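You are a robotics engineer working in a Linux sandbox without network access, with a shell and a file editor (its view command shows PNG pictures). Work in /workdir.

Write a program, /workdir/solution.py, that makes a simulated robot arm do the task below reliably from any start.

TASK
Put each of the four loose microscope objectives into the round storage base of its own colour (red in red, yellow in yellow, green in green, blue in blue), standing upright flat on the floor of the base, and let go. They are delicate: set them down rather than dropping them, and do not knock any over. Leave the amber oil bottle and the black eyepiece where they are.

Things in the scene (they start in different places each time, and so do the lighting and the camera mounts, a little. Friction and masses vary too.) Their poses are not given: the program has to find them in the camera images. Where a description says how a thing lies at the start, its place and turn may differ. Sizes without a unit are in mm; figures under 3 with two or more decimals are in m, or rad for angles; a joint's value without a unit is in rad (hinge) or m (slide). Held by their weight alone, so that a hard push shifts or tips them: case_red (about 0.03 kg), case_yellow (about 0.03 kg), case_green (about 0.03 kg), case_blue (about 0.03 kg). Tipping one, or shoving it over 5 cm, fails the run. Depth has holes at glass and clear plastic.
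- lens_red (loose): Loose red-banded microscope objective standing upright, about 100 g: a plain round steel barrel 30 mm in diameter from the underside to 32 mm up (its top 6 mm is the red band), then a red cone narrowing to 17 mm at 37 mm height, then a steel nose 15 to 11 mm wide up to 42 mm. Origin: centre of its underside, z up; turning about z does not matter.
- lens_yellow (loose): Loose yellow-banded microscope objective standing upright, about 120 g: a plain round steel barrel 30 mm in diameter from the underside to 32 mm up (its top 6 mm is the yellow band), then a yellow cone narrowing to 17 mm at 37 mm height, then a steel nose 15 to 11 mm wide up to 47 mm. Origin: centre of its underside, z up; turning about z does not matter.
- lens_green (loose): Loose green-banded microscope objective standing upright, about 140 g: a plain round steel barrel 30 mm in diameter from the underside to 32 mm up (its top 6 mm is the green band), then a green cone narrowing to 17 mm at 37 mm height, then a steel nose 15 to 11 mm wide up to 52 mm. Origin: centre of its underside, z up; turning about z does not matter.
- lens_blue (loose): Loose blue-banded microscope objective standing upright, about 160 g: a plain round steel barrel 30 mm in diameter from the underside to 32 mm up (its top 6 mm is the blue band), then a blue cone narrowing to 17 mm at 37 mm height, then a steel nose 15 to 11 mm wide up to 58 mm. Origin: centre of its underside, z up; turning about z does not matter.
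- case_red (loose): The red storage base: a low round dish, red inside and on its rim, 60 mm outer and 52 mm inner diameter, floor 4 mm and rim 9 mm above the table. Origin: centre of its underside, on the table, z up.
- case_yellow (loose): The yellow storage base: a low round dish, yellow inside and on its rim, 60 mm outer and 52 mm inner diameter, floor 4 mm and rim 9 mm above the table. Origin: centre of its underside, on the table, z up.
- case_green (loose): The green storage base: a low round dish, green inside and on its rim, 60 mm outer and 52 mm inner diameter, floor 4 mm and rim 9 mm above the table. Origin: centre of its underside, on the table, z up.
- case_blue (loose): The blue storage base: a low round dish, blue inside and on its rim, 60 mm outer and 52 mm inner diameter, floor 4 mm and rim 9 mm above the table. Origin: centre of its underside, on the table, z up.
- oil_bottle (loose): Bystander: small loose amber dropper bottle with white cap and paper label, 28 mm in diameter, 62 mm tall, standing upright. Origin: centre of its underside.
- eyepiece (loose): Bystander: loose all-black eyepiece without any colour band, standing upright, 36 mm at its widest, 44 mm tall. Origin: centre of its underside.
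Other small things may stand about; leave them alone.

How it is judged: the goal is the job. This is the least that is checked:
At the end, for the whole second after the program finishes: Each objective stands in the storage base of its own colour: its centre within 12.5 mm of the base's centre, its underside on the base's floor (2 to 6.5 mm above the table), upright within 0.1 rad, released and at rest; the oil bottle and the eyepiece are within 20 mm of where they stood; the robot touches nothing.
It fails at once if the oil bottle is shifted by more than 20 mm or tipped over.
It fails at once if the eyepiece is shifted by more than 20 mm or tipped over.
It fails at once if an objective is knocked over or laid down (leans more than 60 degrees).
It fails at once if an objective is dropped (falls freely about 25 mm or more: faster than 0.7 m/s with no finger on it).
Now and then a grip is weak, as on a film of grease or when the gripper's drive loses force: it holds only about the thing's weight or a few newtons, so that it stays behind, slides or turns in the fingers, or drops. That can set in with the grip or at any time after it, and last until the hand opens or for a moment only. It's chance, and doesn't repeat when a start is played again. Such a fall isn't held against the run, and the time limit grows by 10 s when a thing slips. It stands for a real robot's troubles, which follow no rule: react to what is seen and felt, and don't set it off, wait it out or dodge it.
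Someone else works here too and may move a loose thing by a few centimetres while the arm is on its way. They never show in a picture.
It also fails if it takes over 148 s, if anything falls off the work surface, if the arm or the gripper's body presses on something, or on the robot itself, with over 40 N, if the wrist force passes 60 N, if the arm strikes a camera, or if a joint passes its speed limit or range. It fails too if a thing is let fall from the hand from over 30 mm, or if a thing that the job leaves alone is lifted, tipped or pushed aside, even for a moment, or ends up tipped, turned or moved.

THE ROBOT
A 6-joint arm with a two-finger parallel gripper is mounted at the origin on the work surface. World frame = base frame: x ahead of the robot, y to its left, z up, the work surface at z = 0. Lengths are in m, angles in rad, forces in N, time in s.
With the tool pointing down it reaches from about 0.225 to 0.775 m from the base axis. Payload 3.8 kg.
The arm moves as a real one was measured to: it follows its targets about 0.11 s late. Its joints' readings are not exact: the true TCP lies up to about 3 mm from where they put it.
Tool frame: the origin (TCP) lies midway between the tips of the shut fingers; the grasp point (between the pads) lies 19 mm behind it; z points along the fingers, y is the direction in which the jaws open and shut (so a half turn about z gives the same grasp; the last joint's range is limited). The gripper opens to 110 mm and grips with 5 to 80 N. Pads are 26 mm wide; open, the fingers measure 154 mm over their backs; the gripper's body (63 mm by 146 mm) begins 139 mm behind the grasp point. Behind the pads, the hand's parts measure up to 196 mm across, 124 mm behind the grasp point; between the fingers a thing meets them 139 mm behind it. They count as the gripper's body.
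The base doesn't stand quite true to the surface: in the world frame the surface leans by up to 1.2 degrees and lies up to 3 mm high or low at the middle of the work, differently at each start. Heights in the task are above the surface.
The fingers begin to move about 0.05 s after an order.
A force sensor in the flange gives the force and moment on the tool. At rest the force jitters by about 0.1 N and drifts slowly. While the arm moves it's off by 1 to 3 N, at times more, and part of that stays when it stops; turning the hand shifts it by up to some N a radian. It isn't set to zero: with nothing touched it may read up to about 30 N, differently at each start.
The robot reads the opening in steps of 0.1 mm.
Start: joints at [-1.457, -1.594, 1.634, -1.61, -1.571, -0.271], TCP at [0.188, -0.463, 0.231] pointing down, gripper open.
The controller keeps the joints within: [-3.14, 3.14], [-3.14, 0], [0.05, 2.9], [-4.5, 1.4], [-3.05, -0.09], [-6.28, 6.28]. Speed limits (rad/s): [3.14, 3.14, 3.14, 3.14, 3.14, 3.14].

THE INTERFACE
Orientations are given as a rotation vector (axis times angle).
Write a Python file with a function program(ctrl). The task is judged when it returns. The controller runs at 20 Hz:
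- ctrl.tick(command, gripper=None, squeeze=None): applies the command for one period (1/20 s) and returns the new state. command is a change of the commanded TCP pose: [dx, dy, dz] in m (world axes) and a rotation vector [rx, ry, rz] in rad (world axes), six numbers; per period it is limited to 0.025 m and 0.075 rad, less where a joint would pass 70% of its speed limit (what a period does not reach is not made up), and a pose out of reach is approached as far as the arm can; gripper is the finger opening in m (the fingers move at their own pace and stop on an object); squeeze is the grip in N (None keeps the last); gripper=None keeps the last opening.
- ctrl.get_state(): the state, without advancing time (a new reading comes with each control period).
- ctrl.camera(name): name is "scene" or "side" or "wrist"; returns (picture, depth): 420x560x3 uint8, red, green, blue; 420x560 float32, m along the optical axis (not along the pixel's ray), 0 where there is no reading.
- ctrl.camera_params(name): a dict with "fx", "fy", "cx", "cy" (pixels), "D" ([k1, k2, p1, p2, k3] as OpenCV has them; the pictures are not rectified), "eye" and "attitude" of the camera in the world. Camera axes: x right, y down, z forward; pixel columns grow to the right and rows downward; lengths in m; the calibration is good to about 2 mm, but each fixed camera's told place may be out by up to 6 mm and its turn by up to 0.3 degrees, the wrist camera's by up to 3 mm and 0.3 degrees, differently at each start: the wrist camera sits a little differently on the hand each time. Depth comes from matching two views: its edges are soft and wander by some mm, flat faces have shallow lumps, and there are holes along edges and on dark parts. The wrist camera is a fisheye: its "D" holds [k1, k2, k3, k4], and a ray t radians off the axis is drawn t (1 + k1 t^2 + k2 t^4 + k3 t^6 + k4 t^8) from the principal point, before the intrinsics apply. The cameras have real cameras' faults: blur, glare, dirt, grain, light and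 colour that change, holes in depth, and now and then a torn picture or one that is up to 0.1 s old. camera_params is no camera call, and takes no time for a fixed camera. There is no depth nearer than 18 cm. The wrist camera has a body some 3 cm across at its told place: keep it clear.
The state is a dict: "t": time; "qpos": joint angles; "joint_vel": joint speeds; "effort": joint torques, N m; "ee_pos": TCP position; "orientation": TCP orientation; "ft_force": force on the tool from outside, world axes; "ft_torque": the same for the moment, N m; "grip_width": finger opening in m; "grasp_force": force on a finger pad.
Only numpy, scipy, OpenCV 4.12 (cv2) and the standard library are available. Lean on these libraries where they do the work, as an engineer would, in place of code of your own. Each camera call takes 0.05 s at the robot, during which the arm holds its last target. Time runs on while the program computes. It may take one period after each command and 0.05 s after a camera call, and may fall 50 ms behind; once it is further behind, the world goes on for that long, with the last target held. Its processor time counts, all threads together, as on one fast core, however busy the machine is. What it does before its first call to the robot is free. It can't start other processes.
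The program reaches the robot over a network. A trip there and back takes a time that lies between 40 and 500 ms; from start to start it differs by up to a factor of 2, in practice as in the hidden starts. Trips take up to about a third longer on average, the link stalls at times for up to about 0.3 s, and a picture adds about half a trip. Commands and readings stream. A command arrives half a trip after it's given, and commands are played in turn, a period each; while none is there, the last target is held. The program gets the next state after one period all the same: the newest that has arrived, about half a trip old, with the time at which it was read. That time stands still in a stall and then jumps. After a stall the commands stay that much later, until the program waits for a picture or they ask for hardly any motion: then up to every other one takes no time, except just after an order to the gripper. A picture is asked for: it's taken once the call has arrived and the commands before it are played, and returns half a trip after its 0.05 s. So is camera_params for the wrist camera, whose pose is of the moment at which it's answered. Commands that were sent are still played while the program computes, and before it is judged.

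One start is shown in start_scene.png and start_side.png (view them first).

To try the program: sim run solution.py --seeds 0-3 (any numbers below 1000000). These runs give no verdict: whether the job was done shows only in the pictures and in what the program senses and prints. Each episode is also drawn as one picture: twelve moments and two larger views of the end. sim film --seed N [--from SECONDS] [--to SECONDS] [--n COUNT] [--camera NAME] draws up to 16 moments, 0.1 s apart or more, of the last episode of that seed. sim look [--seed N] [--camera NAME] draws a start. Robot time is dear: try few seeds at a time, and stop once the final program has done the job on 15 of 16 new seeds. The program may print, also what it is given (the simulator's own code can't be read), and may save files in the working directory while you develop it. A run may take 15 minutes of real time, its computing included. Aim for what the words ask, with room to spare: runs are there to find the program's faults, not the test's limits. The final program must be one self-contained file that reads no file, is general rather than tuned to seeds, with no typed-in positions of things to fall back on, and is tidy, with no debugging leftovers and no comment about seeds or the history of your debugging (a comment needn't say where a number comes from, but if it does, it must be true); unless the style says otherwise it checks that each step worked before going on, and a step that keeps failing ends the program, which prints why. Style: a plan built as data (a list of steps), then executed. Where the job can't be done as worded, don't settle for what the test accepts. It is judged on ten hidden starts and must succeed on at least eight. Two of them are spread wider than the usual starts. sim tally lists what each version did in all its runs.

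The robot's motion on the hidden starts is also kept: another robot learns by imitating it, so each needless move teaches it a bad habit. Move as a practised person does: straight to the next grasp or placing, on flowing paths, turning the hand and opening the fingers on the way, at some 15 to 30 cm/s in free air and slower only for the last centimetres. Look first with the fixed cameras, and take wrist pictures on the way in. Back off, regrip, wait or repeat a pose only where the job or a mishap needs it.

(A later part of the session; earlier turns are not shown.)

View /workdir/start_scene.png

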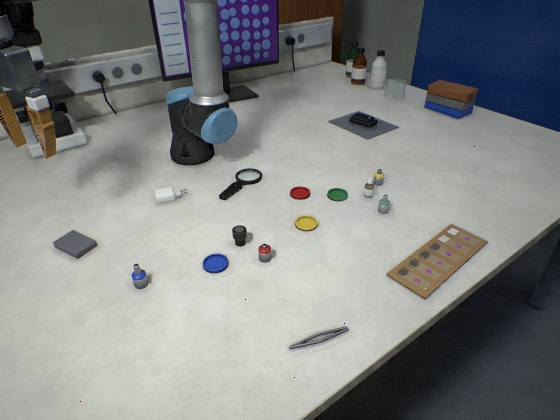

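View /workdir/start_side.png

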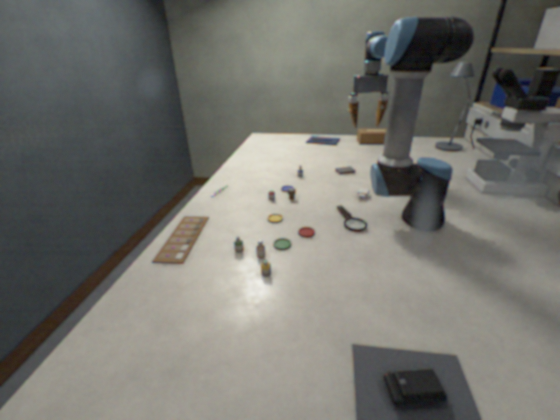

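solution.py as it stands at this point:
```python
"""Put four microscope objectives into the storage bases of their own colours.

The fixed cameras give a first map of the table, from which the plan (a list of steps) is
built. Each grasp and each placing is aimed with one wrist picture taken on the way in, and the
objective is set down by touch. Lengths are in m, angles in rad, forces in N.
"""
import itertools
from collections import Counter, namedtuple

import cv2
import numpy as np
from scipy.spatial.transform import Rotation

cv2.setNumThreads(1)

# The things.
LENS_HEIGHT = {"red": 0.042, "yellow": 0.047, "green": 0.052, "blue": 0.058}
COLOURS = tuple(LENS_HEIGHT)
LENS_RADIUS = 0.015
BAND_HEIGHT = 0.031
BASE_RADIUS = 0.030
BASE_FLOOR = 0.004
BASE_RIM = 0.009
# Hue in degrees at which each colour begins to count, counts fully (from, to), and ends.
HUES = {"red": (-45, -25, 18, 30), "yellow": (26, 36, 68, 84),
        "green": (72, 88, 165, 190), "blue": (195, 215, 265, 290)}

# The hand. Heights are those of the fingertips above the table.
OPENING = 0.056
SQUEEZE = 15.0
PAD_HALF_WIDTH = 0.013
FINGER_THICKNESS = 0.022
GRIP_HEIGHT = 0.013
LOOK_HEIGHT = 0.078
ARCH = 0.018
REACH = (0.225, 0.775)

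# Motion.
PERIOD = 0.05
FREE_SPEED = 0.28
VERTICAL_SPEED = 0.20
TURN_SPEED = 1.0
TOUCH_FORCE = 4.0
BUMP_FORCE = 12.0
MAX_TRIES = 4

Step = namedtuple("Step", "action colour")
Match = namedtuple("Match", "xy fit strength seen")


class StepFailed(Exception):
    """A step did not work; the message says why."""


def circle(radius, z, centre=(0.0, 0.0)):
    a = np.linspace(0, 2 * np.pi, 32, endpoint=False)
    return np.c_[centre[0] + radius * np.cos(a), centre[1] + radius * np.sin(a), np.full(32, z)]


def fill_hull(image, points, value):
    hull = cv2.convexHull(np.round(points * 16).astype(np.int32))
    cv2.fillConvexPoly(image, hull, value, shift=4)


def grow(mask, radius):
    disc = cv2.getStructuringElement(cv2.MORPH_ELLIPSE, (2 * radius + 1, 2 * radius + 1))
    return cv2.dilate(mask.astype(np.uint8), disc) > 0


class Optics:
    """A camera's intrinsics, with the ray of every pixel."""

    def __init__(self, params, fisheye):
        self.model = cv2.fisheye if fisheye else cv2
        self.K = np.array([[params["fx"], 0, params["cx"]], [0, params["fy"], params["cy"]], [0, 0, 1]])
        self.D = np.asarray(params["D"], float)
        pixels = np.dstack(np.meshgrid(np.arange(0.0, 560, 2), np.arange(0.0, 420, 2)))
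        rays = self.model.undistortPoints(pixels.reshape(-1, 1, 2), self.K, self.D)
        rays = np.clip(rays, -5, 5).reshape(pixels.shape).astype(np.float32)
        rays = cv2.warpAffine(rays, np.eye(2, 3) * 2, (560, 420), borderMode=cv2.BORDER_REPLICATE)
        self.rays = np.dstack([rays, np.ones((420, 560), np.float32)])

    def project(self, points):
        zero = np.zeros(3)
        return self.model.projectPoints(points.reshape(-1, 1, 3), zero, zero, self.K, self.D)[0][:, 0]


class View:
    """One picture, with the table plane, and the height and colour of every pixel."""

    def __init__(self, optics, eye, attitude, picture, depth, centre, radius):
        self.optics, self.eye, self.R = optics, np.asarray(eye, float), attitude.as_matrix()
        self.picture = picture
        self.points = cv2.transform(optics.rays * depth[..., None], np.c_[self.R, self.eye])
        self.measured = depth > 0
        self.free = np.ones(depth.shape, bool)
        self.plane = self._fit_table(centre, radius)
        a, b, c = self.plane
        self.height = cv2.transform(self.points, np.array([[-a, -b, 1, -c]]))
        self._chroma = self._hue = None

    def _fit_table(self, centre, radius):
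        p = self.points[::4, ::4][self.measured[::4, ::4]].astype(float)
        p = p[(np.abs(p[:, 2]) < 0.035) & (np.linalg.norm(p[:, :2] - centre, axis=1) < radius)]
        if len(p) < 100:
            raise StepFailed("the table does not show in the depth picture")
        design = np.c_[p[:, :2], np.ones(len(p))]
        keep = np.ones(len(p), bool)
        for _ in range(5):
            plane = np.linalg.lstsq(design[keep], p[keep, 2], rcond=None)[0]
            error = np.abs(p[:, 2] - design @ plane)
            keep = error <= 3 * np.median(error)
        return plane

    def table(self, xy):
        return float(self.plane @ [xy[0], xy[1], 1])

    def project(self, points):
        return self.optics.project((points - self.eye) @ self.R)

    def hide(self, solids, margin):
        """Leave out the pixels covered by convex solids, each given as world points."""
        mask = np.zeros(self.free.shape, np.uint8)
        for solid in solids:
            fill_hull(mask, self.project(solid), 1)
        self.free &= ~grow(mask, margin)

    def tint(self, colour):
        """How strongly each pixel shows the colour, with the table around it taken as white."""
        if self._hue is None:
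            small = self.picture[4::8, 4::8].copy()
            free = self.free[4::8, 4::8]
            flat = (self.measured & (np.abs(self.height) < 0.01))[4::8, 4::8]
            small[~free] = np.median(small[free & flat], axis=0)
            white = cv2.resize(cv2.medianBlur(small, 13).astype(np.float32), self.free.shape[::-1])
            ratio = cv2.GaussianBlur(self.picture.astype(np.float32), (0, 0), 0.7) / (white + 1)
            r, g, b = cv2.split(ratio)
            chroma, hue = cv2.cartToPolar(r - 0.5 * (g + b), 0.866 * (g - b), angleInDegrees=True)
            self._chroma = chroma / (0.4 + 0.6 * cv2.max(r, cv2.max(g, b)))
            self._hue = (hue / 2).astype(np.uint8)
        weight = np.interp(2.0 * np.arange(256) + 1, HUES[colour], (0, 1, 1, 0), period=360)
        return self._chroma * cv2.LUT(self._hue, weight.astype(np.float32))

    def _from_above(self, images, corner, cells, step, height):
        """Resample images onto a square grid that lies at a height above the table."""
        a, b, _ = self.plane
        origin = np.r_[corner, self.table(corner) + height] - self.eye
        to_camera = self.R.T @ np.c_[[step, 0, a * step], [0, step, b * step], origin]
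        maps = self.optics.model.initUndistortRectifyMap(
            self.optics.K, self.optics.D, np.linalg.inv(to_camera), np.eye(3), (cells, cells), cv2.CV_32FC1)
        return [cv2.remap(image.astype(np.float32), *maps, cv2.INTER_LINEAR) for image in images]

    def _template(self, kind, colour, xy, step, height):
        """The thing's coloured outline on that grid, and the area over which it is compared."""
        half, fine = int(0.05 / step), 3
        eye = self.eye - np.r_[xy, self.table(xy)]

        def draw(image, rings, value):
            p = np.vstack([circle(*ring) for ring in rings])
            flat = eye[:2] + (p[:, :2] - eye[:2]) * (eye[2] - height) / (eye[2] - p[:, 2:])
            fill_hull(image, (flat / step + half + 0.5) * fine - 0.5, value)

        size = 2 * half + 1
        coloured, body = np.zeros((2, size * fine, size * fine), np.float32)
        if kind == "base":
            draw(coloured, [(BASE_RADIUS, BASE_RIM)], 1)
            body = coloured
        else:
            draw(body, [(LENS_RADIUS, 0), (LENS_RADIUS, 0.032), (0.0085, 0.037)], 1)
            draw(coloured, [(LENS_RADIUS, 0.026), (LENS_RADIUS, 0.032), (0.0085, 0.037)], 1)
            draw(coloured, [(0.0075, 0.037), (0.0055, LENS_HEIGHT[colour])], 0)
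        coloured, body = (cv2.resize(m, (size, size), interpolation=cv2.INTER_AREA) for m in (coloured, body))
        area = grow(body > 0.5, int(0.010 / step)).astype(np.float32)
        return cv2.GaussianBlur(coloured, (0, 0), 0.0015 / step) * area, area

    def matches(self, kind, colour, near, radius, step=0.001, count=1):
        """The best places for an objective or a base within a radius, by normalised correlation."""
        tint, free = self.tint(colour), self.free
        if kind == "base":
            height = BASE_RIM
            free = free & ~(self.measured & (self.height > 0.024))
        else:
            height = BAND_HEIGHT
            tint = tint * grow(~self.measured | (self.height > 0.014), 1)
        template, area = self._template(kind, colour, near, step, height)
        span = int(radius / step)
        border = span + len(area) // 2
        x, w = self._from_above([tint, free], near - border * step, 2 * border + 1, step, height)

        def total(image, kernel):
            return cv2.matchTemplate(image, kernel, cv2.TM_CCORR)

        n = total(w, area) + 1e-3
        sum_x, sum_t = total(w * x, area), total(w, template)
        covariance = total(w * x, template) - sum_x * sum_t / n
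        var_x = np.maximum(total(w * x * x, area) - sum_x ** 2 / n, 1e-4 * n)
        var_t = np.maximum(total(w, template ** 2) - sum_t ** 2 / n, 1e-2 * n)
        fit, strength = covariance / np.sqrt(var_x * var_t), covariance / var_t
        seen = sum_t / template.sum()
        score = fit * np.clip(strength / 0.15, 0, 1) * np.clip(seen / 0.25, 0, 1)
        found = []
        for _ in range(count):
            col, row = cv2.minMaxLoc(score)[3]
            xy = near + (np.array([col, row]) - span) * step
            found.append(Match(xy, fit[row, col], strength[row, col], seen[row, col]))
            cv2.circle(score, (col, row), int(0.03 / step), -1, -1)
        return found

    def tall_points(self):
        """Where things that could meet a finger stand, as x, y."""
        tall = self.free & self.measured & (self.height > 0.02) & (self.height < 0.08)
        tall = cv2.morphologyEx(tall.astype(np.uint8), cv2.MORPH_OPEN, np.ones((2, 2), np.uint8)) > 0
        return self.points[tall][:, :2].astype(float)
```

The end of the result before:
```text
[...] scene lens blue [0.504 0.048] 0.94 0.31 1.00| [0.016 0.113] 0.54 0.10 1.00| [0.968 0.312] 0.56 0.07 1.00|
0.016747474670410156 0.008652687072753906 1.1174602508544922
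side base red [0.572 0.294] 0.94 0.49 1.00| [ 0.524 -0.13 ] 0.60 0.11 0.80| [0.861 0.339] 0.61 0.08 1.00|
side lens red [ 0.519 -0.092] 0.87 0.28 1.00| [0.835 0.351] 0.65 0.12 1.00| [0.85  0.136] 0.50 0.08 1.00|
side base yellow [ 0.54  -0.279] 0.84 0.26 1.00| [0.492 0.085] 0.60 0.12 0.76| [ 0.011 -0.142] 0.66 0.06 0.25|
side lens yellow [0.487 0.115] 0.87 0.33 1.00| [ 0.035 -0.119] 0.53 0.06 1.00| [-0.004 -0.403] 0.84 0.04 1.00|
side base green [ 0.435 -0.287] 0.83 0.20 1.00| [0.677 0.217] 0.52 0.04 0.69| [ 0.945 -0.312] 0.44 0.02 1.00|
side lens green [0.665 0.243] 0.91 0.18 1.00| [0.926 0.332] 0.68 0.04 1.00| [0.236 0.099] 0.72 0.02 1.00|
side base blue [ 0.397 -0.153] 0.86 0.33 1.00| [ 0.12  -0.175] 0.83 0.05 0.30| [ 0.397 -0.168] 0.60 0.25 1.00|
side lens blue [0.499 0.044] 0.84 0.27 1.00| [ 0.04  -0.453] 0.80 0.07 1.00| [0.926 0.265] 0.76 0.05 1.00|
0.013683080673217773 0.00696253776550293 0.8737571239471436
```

```bash
cd /workdir; python3 - <<'E'
s=open('solution.py').read()
a=s.index('    def matches(');b=s.index('        tint, free = self.tint')
s=s[:a]+'''    def match(self, kind, colour, near, radius, step=0.001):
        """The best place for an objective or a base around a point, by normalised correlation."""
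'''+s[b:]
a=s.index('        found = []\n');b=s.index('    def tall_points')
s=s[:a]+'''        offsets = np.arange(-span, span + 1) * step
        distance = np.hypot(near[0] + offsets[None], near[1] + offsets[:, None])
        score[(distance < REACH[0] - 0.02) | (distance > REACH[1] + 0.02)] = -1
        _, best, _, (col, row) = cv2.minMaxLoc(score)
        return Match(near + offsets[[col, row]], best, seen[row, col])

    def search(self, kind, colour, near, radius):
        """A coarse match over a wide area, then a fine one."""
        coarse = self.match(kind, colour, near, radius, step=0.005 if radius > 0.2 else 0.003)
        return self.match(kind, colour, coarse.xy, 0.010)

'''+s[b:]
s=s.replace('"xy fit strength seen"','"xy score seen"')
s+='''

def stroke(length, speed, ramp):
    """Progress from 0 to 1, one value a period, at a top speed reached smoothly in `ramp` s."""
    cruise = max(abs(length) / speed / PERIOD, 1.0)
    pace = np.convolve(np.clip(cruise - np.arange(np.ceil(cruise)), 0, 1),
                       np.hanning(round(ramp / PERIOD) + 2)[1:-1])
    return np.cumsum(pace) / pace.sum()


def blend(start, *strokes):
    """Add overlapping strokes, each (first period, progress, change of pose), into one path."""
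    path = np.tile(start, (max(first + len(progress) for first, progress, _ in strokes), 1))
    for first, progress, change in strokes:
        path[first:] += np.outer(np.pad(progress, (0, len(path) - first - len(progress)), "edge"), change)
    return path


def upward(height):
    return np.array([0, 0, height, 0])


class Arm:
    """The robot with its tool pointing down. A pose is x, y, z and the turn about the vertical."""

    def __init__(self, ctrl):
        self.ctrl = ctrl
        params = {name: ctrl.camera_params(name) for name in ("scene", "side", "wrist")}
        self.params = params
        self.optics = {name: Optics(p, name == "wrist") for name, p in params.items()}
        self.state = ctrl.get_state()
        tool = Rotation.from_rotvec(self.state["orientation"])
        self.wrist_eye = tool.inv().apply(params["wrist"]["eye"] - self.state["ee_pos"])
        self.wrist_attitude = tool.inv() * Rotation.from_rotvec(params["wrist"]["attitude"])
        jaw = tool.apply([0, 1, 0])
        self.pose = np.r_[self.state["ee_pos"], np.arctan2(jaw[1], jaw[0])]
        self.first_turn = self.pose[3]
        self.order = None

    @property
    def width(self):
        return self.state["grip_width"]

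    def fingers(self, opening):
        """Order a finger opening; it goes out with the next command."""
        self.order = opening

    def tick(self, pose=None):
        pose = self.pose if pose is None else pose
        change = pose - self.pose
        self.state = self.ctrl.tick(np.r_[change[:3], 0, 0, change[3]], gripper=self.order,
                                    squeeze=None if self.order is None else SQUEEZE)
        self.pose, self.order = np.array(pose), None

    def follow(self, path, stop=lambda: False):
        """Play a path. If stop() comes true, brake and return False."""
        for pose in path:
            pace = pose - self.pose
            self.tick(pose)
            if stop():
                for share in (0.6, 0.3, 0.1) if pace[2] >= 0 else ():
                    self.tick(self.pose + share * pace)
                return False
        return True

    def wait_for(self, condition, seconds):
        for _ in range(round(seconds / PERIOD)):
            if condition():
                return True
            self.tick()
        return condition()

    def arc_to(self, goal, top, clear):
        """A path that rises to `top`, sets off once above `clear`, and curves down to the goal."""
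        start, across = self.pose, (goal - self.pose) * [1, 1, 0, 1]
        distance = np.linalg.norm(across[:2])
        travel = stroke(max(distance, abs(across[3]) * FREE_SPEED / TURN_SPEED), FREE_SPEED, 0.4)
        if start[2] > top:
            sink = stroke(max(distance, start[2] - goal[2]), FREE_SPEED, 0.5)
            strokes = [(0, sink, upward(goal[2] - start[2]))]
            first = 0
        else:
            top = top if distance > 0.05 else max(goal[2], start[2])
            rise, sink = stroke(top - start[2], VERTICAL_SPEED, 0.3), stroke(top - goal[2], 0.1, 0.35)
            first = int(np.sum(start[2] + rise * (top - start[2]) < min(clear, top - 0.002)))
            strokes = [(0, rise, upward(top - start[2])),
                       (max(first + len(travel) - len(sink) + 1, 0), sink, upward(goal[2] - top))]
        strokes.append((first, travel, across))
        line = start[:2] + np.outer(travel, across[:2])
        radii = np.linalg.norm(line, axis=1)
        bulge = min(REACH[0] + 0.06, radii[0], radii[-1]) - radii.min()
        if bulge > 0:
            outward = line[radii.argmin()] / radii.min()
            strokes.append((first, np.sin(np.pi * travel), np.r_[bulge * outward, 0, 0]))
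        return blend(start, *strokes)

    def descent_to(self, goal, slow):
        """A path that lines up while still high, then goes straight down, the last `slow` m gently."""
        start, across = self.pose, (goal - self.pose) * [1, 1, 0, 1]
        length = max(np.linalg.norm(across[:2]), abs(across[3]) * VERTICAL_SPEED / TURN_SPEED)
        line_up = stroke(length, VERTICAL_SPEED, 0.25)
        first = int(np.sum((1 - line_up) * length > 0.008))
        fast = stroke(start[2] - goal[2] - slow, 0.16, 0.35)
        return blend(start, (0, line_up, across), (first, fast, upward(goal[2] + slow - start[2])),
                     (first + len(fast) - 4, stroke(slow, 0.02, 0.15), upward(-slow)))

    def fixed_view(self, name):
        p = self.params[name]
        view = View(self.optics[name], p["eye"], Rotation.from_rotvec(p["attitude"]),
                    *self.ctrl.camera(name), WORK_CENTRE, 0.35)
        self.state = self.ctrl.get_state()
        return view

    def wrist_view(self, holding=False):
        """A wrist picture, with the hand and what it holds masked out."""
        self.tick()
        self.tick()
        picture, depth = self.ctrl.camera("wrist")
        self.state = self.ctrl.get_state()
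        tcp, tool = self.state["ee_pos"], Rotation.from_rotvec(self.state["orientation"])
        view = View(self.optics["wrist"], tcp + tool.apply(self.wrist_eye), tool * self.wrist_attitude,
                    picture, depth, tcp[:2], 0.25)
        view.hide([tcp + tool.apply(solid) for solid in hand_solids(self.width, holding)], 4)
        return view


def hand_solids(width, holding):
    """The fingers, the gripper's body and a held objective as convex solids in the tool frame."""
    solids = []
    for side in (-1, 1):
        solids.append([(x, side * (width / 2 + y), -z)
                       for z in np.linspace(0, 0.16, 9)
                       for x in (-PAD_HALF_WIDTH, PAD_HALF_WIDTH) for y in (0, 0.006 + 0.25 * z)])
    solids.append([(x, y, -0.158) for x in (-0.032, 0.06) for y in np.linspace(-0.2, 0.2, 21)])
    if holding:
        solids.append(np.vstack([circle(LENS_RADIUS + 0.002, z) for z in (GRIP_HEIGHT, GRIP_HEIGHT - 0.034)]
                                + [circle(0.008, GRIP_HEIGHT - 0.058)]))
    return [np.array(solid) for solid in solids]


class Job:
    """The map of the table, and the steps that act on it."""

    def __init__(self, ctrl):
        self.arm = Arm(ctrl)
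        self.where = {}
        self.obstacles = np.zeros((0, 2))
        self.plane = None

    def table(self, xy):
        return float(self.plane @ [xy[0], xy[1], 1])

    def survey(self):
        views = [self.arm.fixed_view(name) for name in ("scene", "side")]
        self.plane = np.mean([view.plane for view in views], axis=0)
        for thing in itertools.product(("lens", "base"), COLOURS):
            best = views[0].search(*thing, WORK_CENTRE, 0.55)
            if best.score < 0.85:
                best = max(best, views[1].search(*thing, WORK_CENTRE, 0.55), key=lambda m: m.score)
            print(thing, best)
            self.where[thing] = best.xy
        self.obstacles = self._strangers(np.vstack([view.tall_points() for view in views]))

    def _strangers(self, points):
        for colour in COLOURS:
            points = points[np.linalg.norm(points - self.where["lens", colour], axis=1) > 0.03]
        return points

    def _turn_for(self, xy, colour):
        """The turn of the hand, near the present one, that keeps the fingers clear of other things."""
        others = [circle(LENS_RADIUS, 0, self.where["lens", c])[:, :2] for c in COLOURS if c != colour]
        points = np.vstack(others + [self.obstacles]) - xy
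        turns = self.arm.pose[3] + np.radians(np.arange(-90, 91, 5))
        along = np.abs(points @ [np.cos(turns), np.sin(turns)]) - OPENING / 2 - FINGER_THICKNESS
        across = np.abs(points @ [-np.sin(turns), np.cos(turns)]) - PAD_HALF_WIDTH
        gaps = np.hypot(np.maximum(along, 0), np.maximum(across, 0)) + np.minimum(np.maximum(along, across), 0)
        gap = np.partition(gaps, 2, axis=0)[2]
        cost = np.maximum(0.022 - gap, 0) + 0.004 * np.abs(turns - self.arm.pose[3])
        cost[np.abs(turns - self.arm.first_turn) > np.pi] = np.inf
        print("  turn", np.degrees(turns[cost.argmin()] - self.arm.pose[3]).round(), gap[cost.argmin()].round(3), gap[18].round(3))
        return turns[cost.argmin()]

    def _fly(self, xy, colour, holding):
        z = self.table(xy) + LOOK_HEIGHT + holding * GRIP_HEIGHT
        here = self.table(self.arm.pose)
        path = self.arm.arc_to(np.r_[xy, z, self._turn_for(xy, colour)], z + ARCH, here + 0.055 + holding * 0.008)
        return self.arm.follow(path)

    def pick(self, colour):
        arm = self.arm
        arm.fingers(OPENING)
        self._fly(self.where["lens", colour], colour, False)
        view = arm.wrist_view()
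        m = view.search("lens", colour, self.where["lens", colour], 0.08)
        print("pick", colour, arm.state["t"], m, m.xy - self.where["lens", colour], view.table(m.xy), self.table(m.xy))
        if m.score < 0.7:
            raise StepFailed("lens not seen")
        self.where["lens", colour] = m.xy
        self.plane[2] += view.table(m.xy) - self.table(m.xy)
        path = arm.descent_to(np.r_[m.xy, view.table(m.xy) + GRIP_HEIGHT, arm.pose[3]], 0.002)
        arm.follow(path[:-1])
        arm.fingers(0.0)
        arm.follow(path[-1:])
        if not arm.wait_for(lambda: arm.width < 0.033 and arm.state["grasp_force"] > 1, 2):
            raise StepFailed("no grip")

    def place(self, colour):
        arm = self.arm
        self._fly(self.where["base", colour], colour, True)
        view = arm.wrist_view(True)
        m = view.search("base", colour, self.where["base", colour], 0.08)
        print("place", colour, arm.state["t"], m, m.xy - self.where["base", colour], view.table(m.xy), self.table(m.xy), arm.width)
        if m.score < 0.7 or arm.width < 0.026:
            raise StepFailed("base not seen")
        self.where["base", colour] = self.where["lens", colour] = m.xy
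        floor = view.table(m.xy) + BASE_FLOOR + GRIP_HEIGHT
        rest = arm.state["ft_force"][2]
        path = arm.descent_to(np.r_[m.xy, floor + 0.001, arm.pose[3]], 0.005)
        path = np.vstack([path, path[-1] + np.outer(np.arange(1, 25), upward(-0.00025))])
        felt = not arm.follow(path, lambda: arm.state["ft_force"][2] - rest > 6)
        print("  felt", felt, arm.state["t"], arm.state["ee_pos"][2] - floor, arm.pose[2] - floor)
        arm.fingers(OPENING)
        arm.wait_for(lambda: arm.width > 0.034, 2)


def program(ctrl):
    job = Job(ctrl)
    job.survey()
    for c in COLOURS:
        job.pick(c)
        job.place(c)
    arm = job.arm
    arm.follow(arm.arc_to(arm.pose + upward(0.08), arm.pose[2] + 0.08, 0))
    arm.wrist_view()
    arm.fixed_view("scene")
    arm.fixed_view("side")
'''
s=s.replace('REACH = (0.225, 0.775)\n','REACH = (0.225, 0.775)\nWORK_CENTRE = np.array([np.mean(REACH), 0.0])\n')
open('solution.py','w').write(s)
E
cat > logtail.py <<'E'


_program = program
def program(ctrl):
    import pickle, os, time, traceback
    log = dict(ticks=[], pics=[], params={})
    class C:
        def tick(s, c, gripper=None, squeeze=None):
            st = ctrl.tick(c, gripper=gripper, squeeze=squeeze); log['ticks'].append((np.array(c), gripper, st)); return st
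        def get_state(s): return ctrl.get_state()
        def camera_params(s, n):
            log['params'][n] = ctrl.camera_params(n); log['s0'] = ctrl.get_state(); return log['params'][n]
        def camera(s, n):
            r = ctrl.camera(n); log['pics'].append((n, r, ctrl.get_state(), len(log['ticks']))); return r
    try: _program(C())
    except Exception: print(traceback.format_exc())
    name = '/workdir/data/log_%d_%d.pkl' % (time.time(), os.getpid())
    pickle.dump(log, open(name, 'wb')); print(name)
E
cat > dev.sh <<'E'
cat solution.py logtail.py > dev.py; sim run dev.py --seeds $1
E
sh dev.sh 0
```

```text
seed 0: ran (36.98 s, 0.33 s of it while the program computed)
  peaks (forces smoothed over 0.04 s; joint_speed as a share of its limit): {'wrist_N': 18.17, 'joint_speed': 0.24}
  printed:
    ('lens', 'red') Match(xy=array([0.57 , 0.075]), score=0.9666851162910461, seen=np.float32(1.0))
    ('lens', 'yellow') Match(xy=array([ 0.57 , -0.373]), score=0.9600225687026978, seen=np.float32(0.9999999))
    ('lens', 'green') Match(xy=array([ 0.639, -0.04 ]), score=0.9677356481552124, seen=np.float32(1.0))
    ('lens', 'blue') Match(xy=array([ 0.566, -0.232]), score=0.9703673720359802, seen=np.float32(0.99999994))
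    ('base', 'red') Match(xy=array([ 0.603, -0.114]), score=0.965592622756958, seen=np.float32(1.0))
    ('base', 'yellow') Match(xy=array([0.468, 0.026]), score=0.9518318772315979, seen=np.float32(1.0))
    ('base', 'green') Match(xy=array([0.413, 0.215]), score=0.931451141834259, seen=np.float32(1.0))
    ('base', 'blue') Match(xy=array([0.391, 0.3  ]), score=0.9505032300949097, seen=np.float32(1.0))
      turn 0.0 0.104 0.104
    pick red 4.3583 Match(xy=array([0.573, 0.077]), score=0.9608586430549622, seen=np.float32(0.9999864)) [0.003 0.002] 0.005320946315379616 0.003108120134710182
      turn 0.0 0.029 0.029
    place red 7.375 Match(xy=array([ 0.603, -0.109]), score=0.9884131550788879, seen=np.float32(0.33188078)) [0.    0.005] 0.0033916903381000963 0.002472623194948194 0.0275
      felt True 8.825 0.00011415043291159235 -0.0017499999999999946
      turn 0.0 0.105 0.105
    pick yellow 11.325 Match(xy=array([ 0.576, -0.371]), score=0.955100953578949, seen=np.float32(0.9999996)) [0.006 0.002] 0.0006505629172591405 -0.00108698517369246
      turn 0.0 0.091 0.091
    place yellow 15.0917 Match(xy=array([0.466, 0.032]), score=0.9878769516944885, seen=np.float32(0.3141563)) [-0.002  0.006] 0.004313660565013844 0.007115968456672714 0.0275
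      felt True 16.5417 -9.550910970480136e-06 -0.0017500000000000016
      turn 0.0 0.024 0.024
    pick green 18.7583 Match(xy=array([ 0.643, -0.037]), score=0.925297200679779, seen=np.float32(0.99999535)) [0.004 0.003] 0.004151885032146074 0.004975499199496102
      turn 0.0 0.162 0.162
    place green 22.4417 Match(xy=array([0.41 , 0.221]), score=0.9833270907402039, seen=np.float32(0.30745623)) [-0.003  0.006] 0.006416740680855827 0.009353345469959454 0.0275
      felt True 23.8083 0.0002216211971430293 -0.0015000000000000013
      turn 0.0 0.078 0.078
    pick blue 27.4167 Match(xy=array([ 0.571, -0.228]), score=0.8997920155525208, seen=np.float32(0.9999651)) [0.005 0.004] 0.0020999618908851326 0.0018987514959410553
      turn 0.0 0.053 0.053
    place blue 32.1 Match(xy=array([0.387, 0.307]), score=0.984078586101532, seen=np.float32(0.28392503)) [-0.004  0.007] 0.0072998377831044094 0.010931173346615197 0.0275
      felt True 33.4 0.000529582950097026 -0.0009999999999999974
    /workdir/data/log_1799225976_3165.pkl
seed 0 drawn, picture: /workdir/pics/film_3_0.png
1 run
```

```bash
cd /workdir; cat > an.py <<'E'
import pickle,sys,cv2,numpy as np,glob
from solution import *
def views(L):
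    s=L['s0'];p=L['params'];tool=Rotation.from_rotvec(s['orientation'])
    e=tool.inv().apply(p['wrist']['eye']-s['ee_pos']);a=tool.inv()*Rotation.from_rotvec(p['wrist']['attitude'])
    op={n:Optics(q,n=='wrist') for n,q in p.items()}
    for n,(im,d),st,k in L['pics']:
        if n=='wrist':
            t=Rotation.from_rotvec(st['orientation']);c=st['ee_pos']
            v=View(op[n],c+t.apply(e),t*a,im,d,c[:2],.25)
            v.hide([c+t.apply(x) for x in hand_solids(st['grip_width'],st['grip_width']<.04)],4)
        else: v=View(op[n],p[n]['eye'],Rotation.from_rotvec(p[n]['attitude']),im,d,WORK_CENTRE,.35)
        yield n,v,st
if __name__=='__main__':
    f=sys.argv[1] if len(sys.argv)>1 else sorted(glob.glob('data/log*'))[-1]
    L=pickle.load(open(f,'rb'));T=[]
    for n,v,st in views(L):
        if n!='wrist':continue
        print(st['t'],np.abs(st['joint_vel']).max().round(4),v.plane.round(4))
        im=np.clip(v.picture[...,::-1]*(150/np.median(v.picture[100:200,200:360])),0,255).astype(np.uint8)
        h=cv2.applyColorMap(np.clip((v.height+.01)/.15*255,0,255).astype(np.uint8),cv2.COLORMAP_TURBO);h[~v.measured]=0
        im=cv2.resize(im[120:330,160:370],None,fx=1.7,fy=1.7,interpolation=cv2.INTER_CUBIC);h=cv2.resize(h[120:330,160:370],None,fx=1.7,fy=1.7,interpolation=0)
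        fr=cv2.resize(v.free[120:330,160:370].astype(np.uint8),None,fx=1.7,fy=1.7)
        cv2.drawContours(im,cv2.findContours(fr,cv2.RETR_LIST,1)[0],-1,(255,0,255),1)
        T.append(np.vstack([im,h]))
    while len(T)%5:T.append(T[0]*0)
    cv2.imwrite('pics/w.png',np.vstack([np.hstack(T[i:i+5]) for i in range(0,len(T),5)]))
E
python3 an.py; python3 - <<'E'
import pickle,glob,numpy as np
L=pickle.load(open(sorted(glob.glob('/workdir/data/log*'))[-1],'rb'))
p=L['s0']['ee_pos'].copy()
for c,g,s in L['ticks'][:175]:
    p+=c[:3]
    if s['t']>3.5:print('%.2f'%s['t'],(p*1e3).round(1),(s['ee_pos']*1e3).round(1),g,'%.1f %.1f'%(s['grip_width']*1e3,s['grasp_force']),s['ft_force'].round(1))
E
```

View /workdir/pics/w.png

View /workdir/pics/film_3_0.png

```text
4.3583 0.0006 [0.0064 0.0131 0.0006]
7.375 0.0007 [0.0065 0.0119 0.0008]
11.325 0.0016 [0.0062 0.0102 0.0009]
15.0917 0.0014 [0.0063 0.0123 0.001 ]
18.7583 0.0008 [0.0066 0.0128 0.0004]
22.4417 0.0013 [0.0058 0.0143 0.0009]
27.4167 0.0008 [0.0064 0.0111 0.001 ]
32.1 0.0006 [0.0052 0.0151 0.0006]
34.9167 0.0029 [0.004  0.0155 0.0015]
3.53 [561.5  63.   87.1] [512.   -7.3 107.3] None 56.0 0.0 [ 10.1  17.9 -31.6]
3.59 [565.8  69.2  84.9] [521.5   6.1 103.6] None 56.0 0.0 [  8.5  18.3 -30. ]
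3.64 [568.4  72.8  83.2] [529.6  17.5 100.4] None 56.0 0.0 [  7.9  17.5 -31.8]
3.69 [569.6  74.5  82.1] [537.6  28.9  97.2] None 56.0 0.0 [  8.9  16.9 -29.7]
3.73 [570.   75.   81.5] [544.2  38.1  94.6] None 56.0 0.0 [  9.2  18.  -29.9]
3.79 [570.   75.   81.2] [552.7  50.2  91.1] None 56.0 0.0 [  9.7  17.6 -29.7]
3.84 [570.   75.   81.1] [558.8  59.   88.3] None 56.0 0.0 [ 10.5  19.1 -29.7]
3.89 [570.   75.   81.1] [563.5  65.8  85.9] None 56.0 0.0 [ 10.4  19.2 -31. ]
3.94 [570.   75.   81.1] [566.6  70.4  84. ] None 56.0 0.0 [  9.3  19.5 -31.2]
3.99 [570.   75.   81.1] [568.4  73.   82.6] None 56.0 0.0 [  9.4  19.4 -29.7]
4.47 [570.2  75.2  80.8] [570.   75.   81.1] None 56.0 0.0 [  8.9  17.9 -30.2]
4.51 [571.   75.7  79.5] [570.   75.   81.1] None 56.0 0.0 [  9.1  17.8 -30.1]
4.57 [572.   76.3  76.5] [570.   75.   81.1] None 56.0 0.0 [  9.1  17.8 -30. ]
4.62 [572.8  76.8  71.5] [570.   75.   81.1] None 56.0 0.0 [  8.9  17.7 -30.2]
4.65 [573.   77.   64.8] [570.   75.   81.1] None 56.0 0.0 [  9.2  18.1 -30. ]
4.72 [573.   77.   57.1] [570.2  75.1  80.9] None 56.0 0.0 [  8.8  17.8 -29.5]
4.76 [573.   77.   49.1] [570.6  75.3  80.4] None 56.0 0.0 [  8.8  17.4 -29.4]
4.82 [573.   77.   41.2] [571.5  75.8  78.5] None 56.0 0.0 [  9.   17.7 -29.4]
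4.87 [573.   77.   33.9] [572.2  76.3  75.3] None 56.0 0.0 [  9.2  17.4 -28.4]
4.90 [573.   77.   27.9] [572.7  76.6  72.3] None 56.0 0.0 [  9.6  17.5 -28.5]
4.97 [573.   77.   23.4] [573.1  76.9  64.3] None 56.0 0.0 [  9.4  17.8 -29.2]
5.02 [573.   77.   20.4] [573.1  76.9  57.6] None 56.0 0.0 [  9.6  17.2 -29.5]
5.06 [573.   77.   18.7] [573.2  77.   51.5] None 56.0 0.0 [  9.2  17.  -30.3]
5.12 [573.   77.   18.3] [573.1  77.   42.7] 0.0 56.0 0.0 [  8.1  17.9 -30.5]
5.17 [573.   77.   18.3] [573.   77.   35.6] None 56.0 0.0 [  8.3  16.1 -31.4]
5.21 [573.   77.   18.3] [572.9  77.   30.5] None 56.0 0.0 [  9.3  16.9 -31.1]
5.27 [573.   77.   18.3] [572.8  77.   24.9] None 56.0 0.0 [  9.7  16.9 -30.6]
5.32 [573.   77.   18.3] [572.8  77.   21.6] None 56.0 0.0 [  9.4  17.8 -31.7]
5.36 [573.   77.   18.3] [572.8  77.   19.9] None 51.3 0.0 [  8.9  18.1 -30. ]
5.42 [573.   77.   18.3] [572.8  77.   18.7] None 33.1 0.0 [  8.9  18.1 -30.5]
5.47 [573.   77.   18.3] [573.   77.   18.5] None 27.5 15.0 [  7.9  17.9 -26. ]
5.52 [573.   77.   18.9] [573.1  77.   18.5] None 27.5 15.0 [  7.9  17.6 -26.3]
5.56 [573.   77.   21.1] [573.1  77.   18.5] None 27.5 15.0 [  8.3  17.7 -26.5]
5.60 [573.   77.   26.1] [573.1  77.   18.5] None 27.5 15.0 [  8.   17.4 -26.8]
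5.67 [573.   77.   33.9] [573.1  77.   18.5] None 27.5 15.0 [  8.2  17.7 -26.4]
5.71 [573.   77.   43.3] [573.1  77.   18.5] None 27.5 15.0 [  8.3  17.7 -26.7]
5.77 [573.   77.   53.3] [573.   77.   18.7] None 27.5 15.0 [  9.2  17.7 -31.2]
5.80 [573.   77.   63.3] [572.9  77.   19. ] None 27.5 15.0 [  9.1  17.9 -31.5]
5.87 [573.1  76.6  73.3] [572.6  77.   21.7] None 27.5 15.0 [  9.4  17.3 -32.2]
5.92 [573.3  75.   83.3] [572.5  77.   26.4] None 27.5 15.0 [  9.6  17.3 -32. ]
5.97 [573.9  71.1  92.9] [572.6  77.   33.3] None 27.5 15.0 [ 10.2  17.8 -30.7]
6.02 [575.   64.2 101.2] [572.7  77.   42. ] None 27.5 15.0 [  8.9  18.3 -31. ]
6.06 [576.6  54.3 107. ] [572.9  77.   50. ] None 27.5 15.0 [  9.8  18.2 -31.3]
6.09 [578.5  42.1 110.2] [573.   76.9  56.5] None 27.5 15.0 [  9.7  18.5 -31.3]
6.17 [580.6  28.6 111.2] [573.2  76.2  71.4] None 27.5 15.0 [  8.2  18.2 -30.1]
6.20 [582.8  14.8 111.4] [573.4  75.1  78.1] None 27.5 15.0 [  8.7  18.8 -30.3]
6.27 [584.9   0.9 111.4] [574.2  70.4  90.7] None 27.5 15.0 [  7.3  18.9 -30.1]
6.31 [587.1 -12.9 111.4] [575.2  65.1  97.6] None 27.5 15.0 [  7.4  18.8 -29.9]
6.37 [589.3 -26.7 111.4] [577.   54.7 104.8] None 27.5 15.0 [  8.2  18.9 -29.6]
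6.40 [591.5 -40.6 111.4] [578.2  47.3 107.6] None 27.5 15.0 [  8.5  19.2 -30.3]
6.47 [593.6 -54.4 111.2] [580.8  30.6 110.4] None 27.5 15.0 [  7.8  17.8 -30.1]
6.51 [595.8 -68.2 110.4] [582.5  19.4 111. ] None 27.5 15.0 [  6.6  17.6 -31. ]
6.57 [597.9 -81.4 108.5] [584.9   3.4 111.3] None 27.5 15.0 [  7.6  16.7 -31.2]
6.62 [599.7 -93.1 105.5] [587.  -10.4 111.3] None 27.5 15.0 [  8.7  18.6 -30.8]
6.66 [ 601.2 -102.5  101.7] [588.7 -21.9 111.3] None 27.5 15.0 [ 11.   18.3 -30.8]
6.72 [ 602.2 -108.8   98.1] [591.3 -37.9 111.3] None 27.5 15.0 [ 10.2  15.4 -29.6]
6.77 [ 602.7 -112.3   95.5] [593.3 -50.8 111. ] None 27.5 15.0 [  9.   17.7 -31.1]
6.82 [ 603.  -113.7   94.1] [595.4 -63.7 110.3] None 27.5 15.0 [  9.5  17.5 -30.6]
6.87 [ 603.  -114.    93.5] [597.4 -76.5 108.7] None 27.5 15.0 [  9.3  17.7 -28.5]
6.90 [ 603.  -114.    93.4] [598.7 -84.5 107. ] None 27.5 15.0 [  8.4  16.7 -27.9]
6.97 [ 603.  -114.    93.4] [600.6 -98.1 102.8] None 27.5 15.0 [  9.2  16.4 -30.4]
7.02 [ 603.  -114.    93.4] [ 601.6 -105.3   99.4] None 27.5 15.0 [  9.2  16.2 -30.7]
7.42 [ 603.  -113.6   93.1] [ 602.9 -114.    93.3] None 27.5 15.0 [  9.2  18.2 -31.1]
7.47 [ 603.  -112.3   91.8] [ 603.  -114.    93.3] None 27.5 15.0 [  9.3  17.9 -30.8]
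7.53 [ 603.  -110.7   88.8] [ 602.9 -114.    93.3] None 27.5 15.0 [  9.3  18.1 -30.9]
7.56 [ 603.  -109.4   83.8] [ 602.9 -114.    93.3] None 27.5 15.0 [  9.4  18.  -30.8]
7.62 [ 603.  -109.    77.1] [ 602.9 -113.9   93.3] None 27.5 15.0 [  9.2  18.1 -31.1]
7.67 [ 603.  -109.    69.4] [ 603.  -113.7   93.1] None 27.5 15.0 [  9.   17.8 -30.4]
7.72 [ 603.  -109.    61.4] [ 603.  -113.2   92.6] None 27.5 15.0 [  9.4  18.  -30.2]
7.78 [ 603.  -109.    53.4] [ 603.1 -111.9   90.5] None 27.5 15.0 [  9.1  18.3 -29.6]
7.83 [ 603.  -109.    45.6] [ 603.2 -110.7   87.1] None 27.5 15.0 [  9.2  18.6 -29.7]
7.88 [ 603.  -109.    38.5] [ 603.3 -109.8   81.9] None 27.5 15.0 [  9.3  19.1 -29.1]
7.92 [ 603.  -109.    32.9] [ 603.2 -109.3   75.2] None 27.5 15.0 [  8.8  19.3 -29.1]
7.97 [ 603.  -109.    28.9] [ 603.2 -109.1   67.8] None 27.5 15.0 [  8.3  17.7 -30.5]
8.02 [ 603.  -109.    26.2] [ 603.1 -109.1   61.3] None 27.5 15.0 [  8.7  17.2 -30.8]
8.07 [ 603.  -109.    24.5] [ 603.  -109.    52.2] None 27.5 15.0 [  9.2  19.1 -31.1]
8.12 [ 603.  -109.    23.4] [ 602.9 -108.9   44.9] None 27.5 15.0 [  8.1  18.1 -31.6]
8.18 [ 603.  -109.    22.4] [ 602.8 -108.9   39.1] None 27.5 15.0 [  8.4  18.5 -30.8]
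8.22 [ 603.  -109.    21.6] [ 602.9 -109.    34.2] None 27.5 15.0 [  8.7  18.2 -30.4]
8.28 [ 603.  -109.    21.4] [ 602.8 -108.9   30. ] None 27.5 15.0 [  9.4  18.  -31.4]
8.32 [ 603.  -109.    21.1] [ 602.8 -108.9   27.1] None 27.5 15.0 [  9.1  16.6 -30.7]
8.37 [ 603.  -109.    20.9] [ 602.8 -108.9   25.4] None 27.5 15.0 [  8.8  17.1 -31.2]
8.42 [ 603.  -109.    20.6] [ 602.8 -108.9   24. ] None 27.5 15.0 [  8.8  17.9 -30.5]
8.46 [ 603.  -109.    20.4] [ 602.9 -109.    23. ] None 27.5 15.0 [  9.   18.1 -30.5]
8.53 [ 603.  -109.    20.1] [ 602.9 -108.9   22. ] None 27.5 15.0 [  8.9  18.2 -31. ]
8.57 [ 603.  -109.    19.9] [ 602.9 -109.    21.5] None 27.5 15.0 [  9.3  18.1 -30.8]
8.62 [ 603.  -109.    19.6] [ 602.9 -109.    21.2] None 27.5 15.0 [  9.2  17.5 -30.9]
8.67 [ 603.  -109.    19.4] [ 602.9 -109.    20.9] None 27.5 15.0 [  9.   17.6 -30.8]
8.72 [ 603.  -109.    19.1] [ 602.9 -109.    20.6] None 27.5 15.0 [  8.6  18.3 -27.8]
8.78 [ 603.  -109.    18.9] [ 603.  -109.    20.6] None 27.5 15.0 [  8.5  18.3 -25.7]
8.82 [ 603.  -109.    18.6] [ 603.1 -109.1   20.5] None 27.5 15.0 [  7.2  18.7 -23.3]
8.88 [ 603.  -109.    18.6] [ 603.2 -109.1   20.4] 0.056 27.5 15.0 [  6.6  18.6 -21.3]
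8.93 [ 603.  -109.    18.6] [ 603.3 -109.1   20.4] None 27.5 15.0 [  6.2  18.8 -19.3]
8.97 [ 603.  -109.    18.6] [ 603.4 -109.2   20.3] None 27.5 15.0 [  5.6  18.7 -17.9]
9.03 [ 603.  -109.    18.6] [ 603.4 -109.2   20.1] None 27.5 15.0 [  5.3  18.9 -16. ]
9.07 [ 603.  -109.    18.6] [ 603.5 -109.3   20. ] None 27.5 15.0 [  4.8  18.9 -14.5]
9.11 [ 603.  -109.    18.6] [ 603.5 -109.3   19.9] None 29.0 1.6 [  8.3  17.9 -25. ]
9.17 [ 603.  -109.    18.6] [ 603.1 -109.    19.1] None 44.0 0.0 [  9.   17.9 -30.1]
9.22 [ 603.  -109.    19.2] [ 603.  -109.    18.8] 0.056 52.5 0.0 [  8.9  17.6 -29.9]
9.28 [ 603.  -109.    21.5] [ 603.  -109.    18.7] None 54.8 0.0 [  9.1  18.1 -29.3]
9.32 [ 603.  -109.    26.5] [ 603.  -109.    18.6] None 55.4 0.0 [  9.   17.8 -29.7]
9.38 [ 603.  -109.    34.2] [ 603.  -109.    18.6] None 55.9 0.0 [  9.2  18.  -29.4]
9.43 [ 603.  -109.    43.6] [ 603.  -109.    18.6] None 56.0 0.0 [  9.1  17.9 -29.5]
9.45 [ 603.  -109.    53.6] [ 603.  -109.    18.7] None 56.0 0.0 [  9.1  17.9 -29.7]
9.52 [ 603.  -109.4   63.6] [ 602.9 -109.    19.2] None 56.0 0.0 [  8.9  17.8 -30.7]
9.56 [ 602.8 -111.    73.4] [ 602.8 -108.9   20.6] None 56.0 0.0 [  9.3  17.9 -31.2]
9.62 [ 602.3 -114.9   82.3] [ 602.6 -108.9   25.7] None 56.0 0.0 [ 10.1  18.1 -30.5]
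9.68 [ 601.4 -121.9   89. ] [ 602.9 -109.    31. ] None 56.0 0.0 [  9.8  16.9 -30.2]
9.72 [ 600.1 -131.8   93. ] [ 602.8 -108.9   36.2] None 56.0 0.0 [  8.1  17.7 -32.3]
9.75 [ 598.6 -144.1   94.6] [ 602.8 -108.9   41.4] None 56.0 0.0 [  8.8  17.2 -31.2]
9.82 [ 596.9 -157.6   94.9] [ 602.9 -109.2   53.7] None 56.0 0.0 [  9.6  18.5 -31.1]
9.88 [ 595.2 -171.5   94.9] [ 602.9 -110.3   65.1] None 56.0 0.0 [  8.6  19.2 -29.7]
9.93 [ 593.4 -185.4   94.9] [ 602.7 -112.8   74.4] None 56.0 0.0 [  9.2  20.1 -30.2]
9.97 [ 591.7 -199.3   94.9] [ 602.3 -117.6   82.5] None 56.0 0.0 [  7.6  20.6 -29.1]
10.01 [ 590.  -213.2   94.9] [ 601.8 -122.3   86.7] None 56.0 0.0 [  8.3  21.  -30.1]
10.07 [ 588.2 -227.1   94.9] [ 600.3 -135.2   92.2] None 56.0 0.0 [  9.2  20.7 -29.1]
10.12 [ 586.5 -241.    94.9] [ 599.  -145.    93.8] None 56.0 0.0 [ 10.7  18.8 -30.7]
10.17 [ 584.8 -254.9   94.9] [ 597.3 -158.    94.7] None 56.0 0.0 [  8.3  20.1 -30.2]
10.22 [ 583.  -268.8   94.9] [ 595.5 -171.5   94.9] None 56.0 0.0 [  7.7  18.9 -29.8]
10.28 [ 581.3 -282.6   94.9] [ 593.5 -187.6   95. ] None 56.0 0.0 [  7.7  17.3 -29.8]
10.32 [ 579.6 -296.5   94.9] [ 591.7 -201.5   94.9] None 56.0 0.0 [  9.9  18.  -30.1]
10.38 [ 577.8 -310.4   94.9] [ 589.9 -215.4   94.9] None 56.0 0.0 [  9.1  17.6 -30.7]
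10.43 [ 576.1 -324.3   94.7] [ 588.2 -229.3   94.9] None 56.0 0.0 [  9.6  18.3 -29.7]
10.47 [ 574.4 -337.9   93.9] [ 586.5 -243.2   95. ] None 56.0 0.0 [  9.9  18.2 -29.3]
10.53 [ 572.9 -350.1   92.1] [ 584.7 -257.    95. ] None 56.0 0.0 [  9.2  17.5 -29. ]
10.57 [ 571.6 -360.1   89. ] [ 583.  -270.9   95. ] None 56.0 0.0 [  8.8  17.5 -29.1]
```

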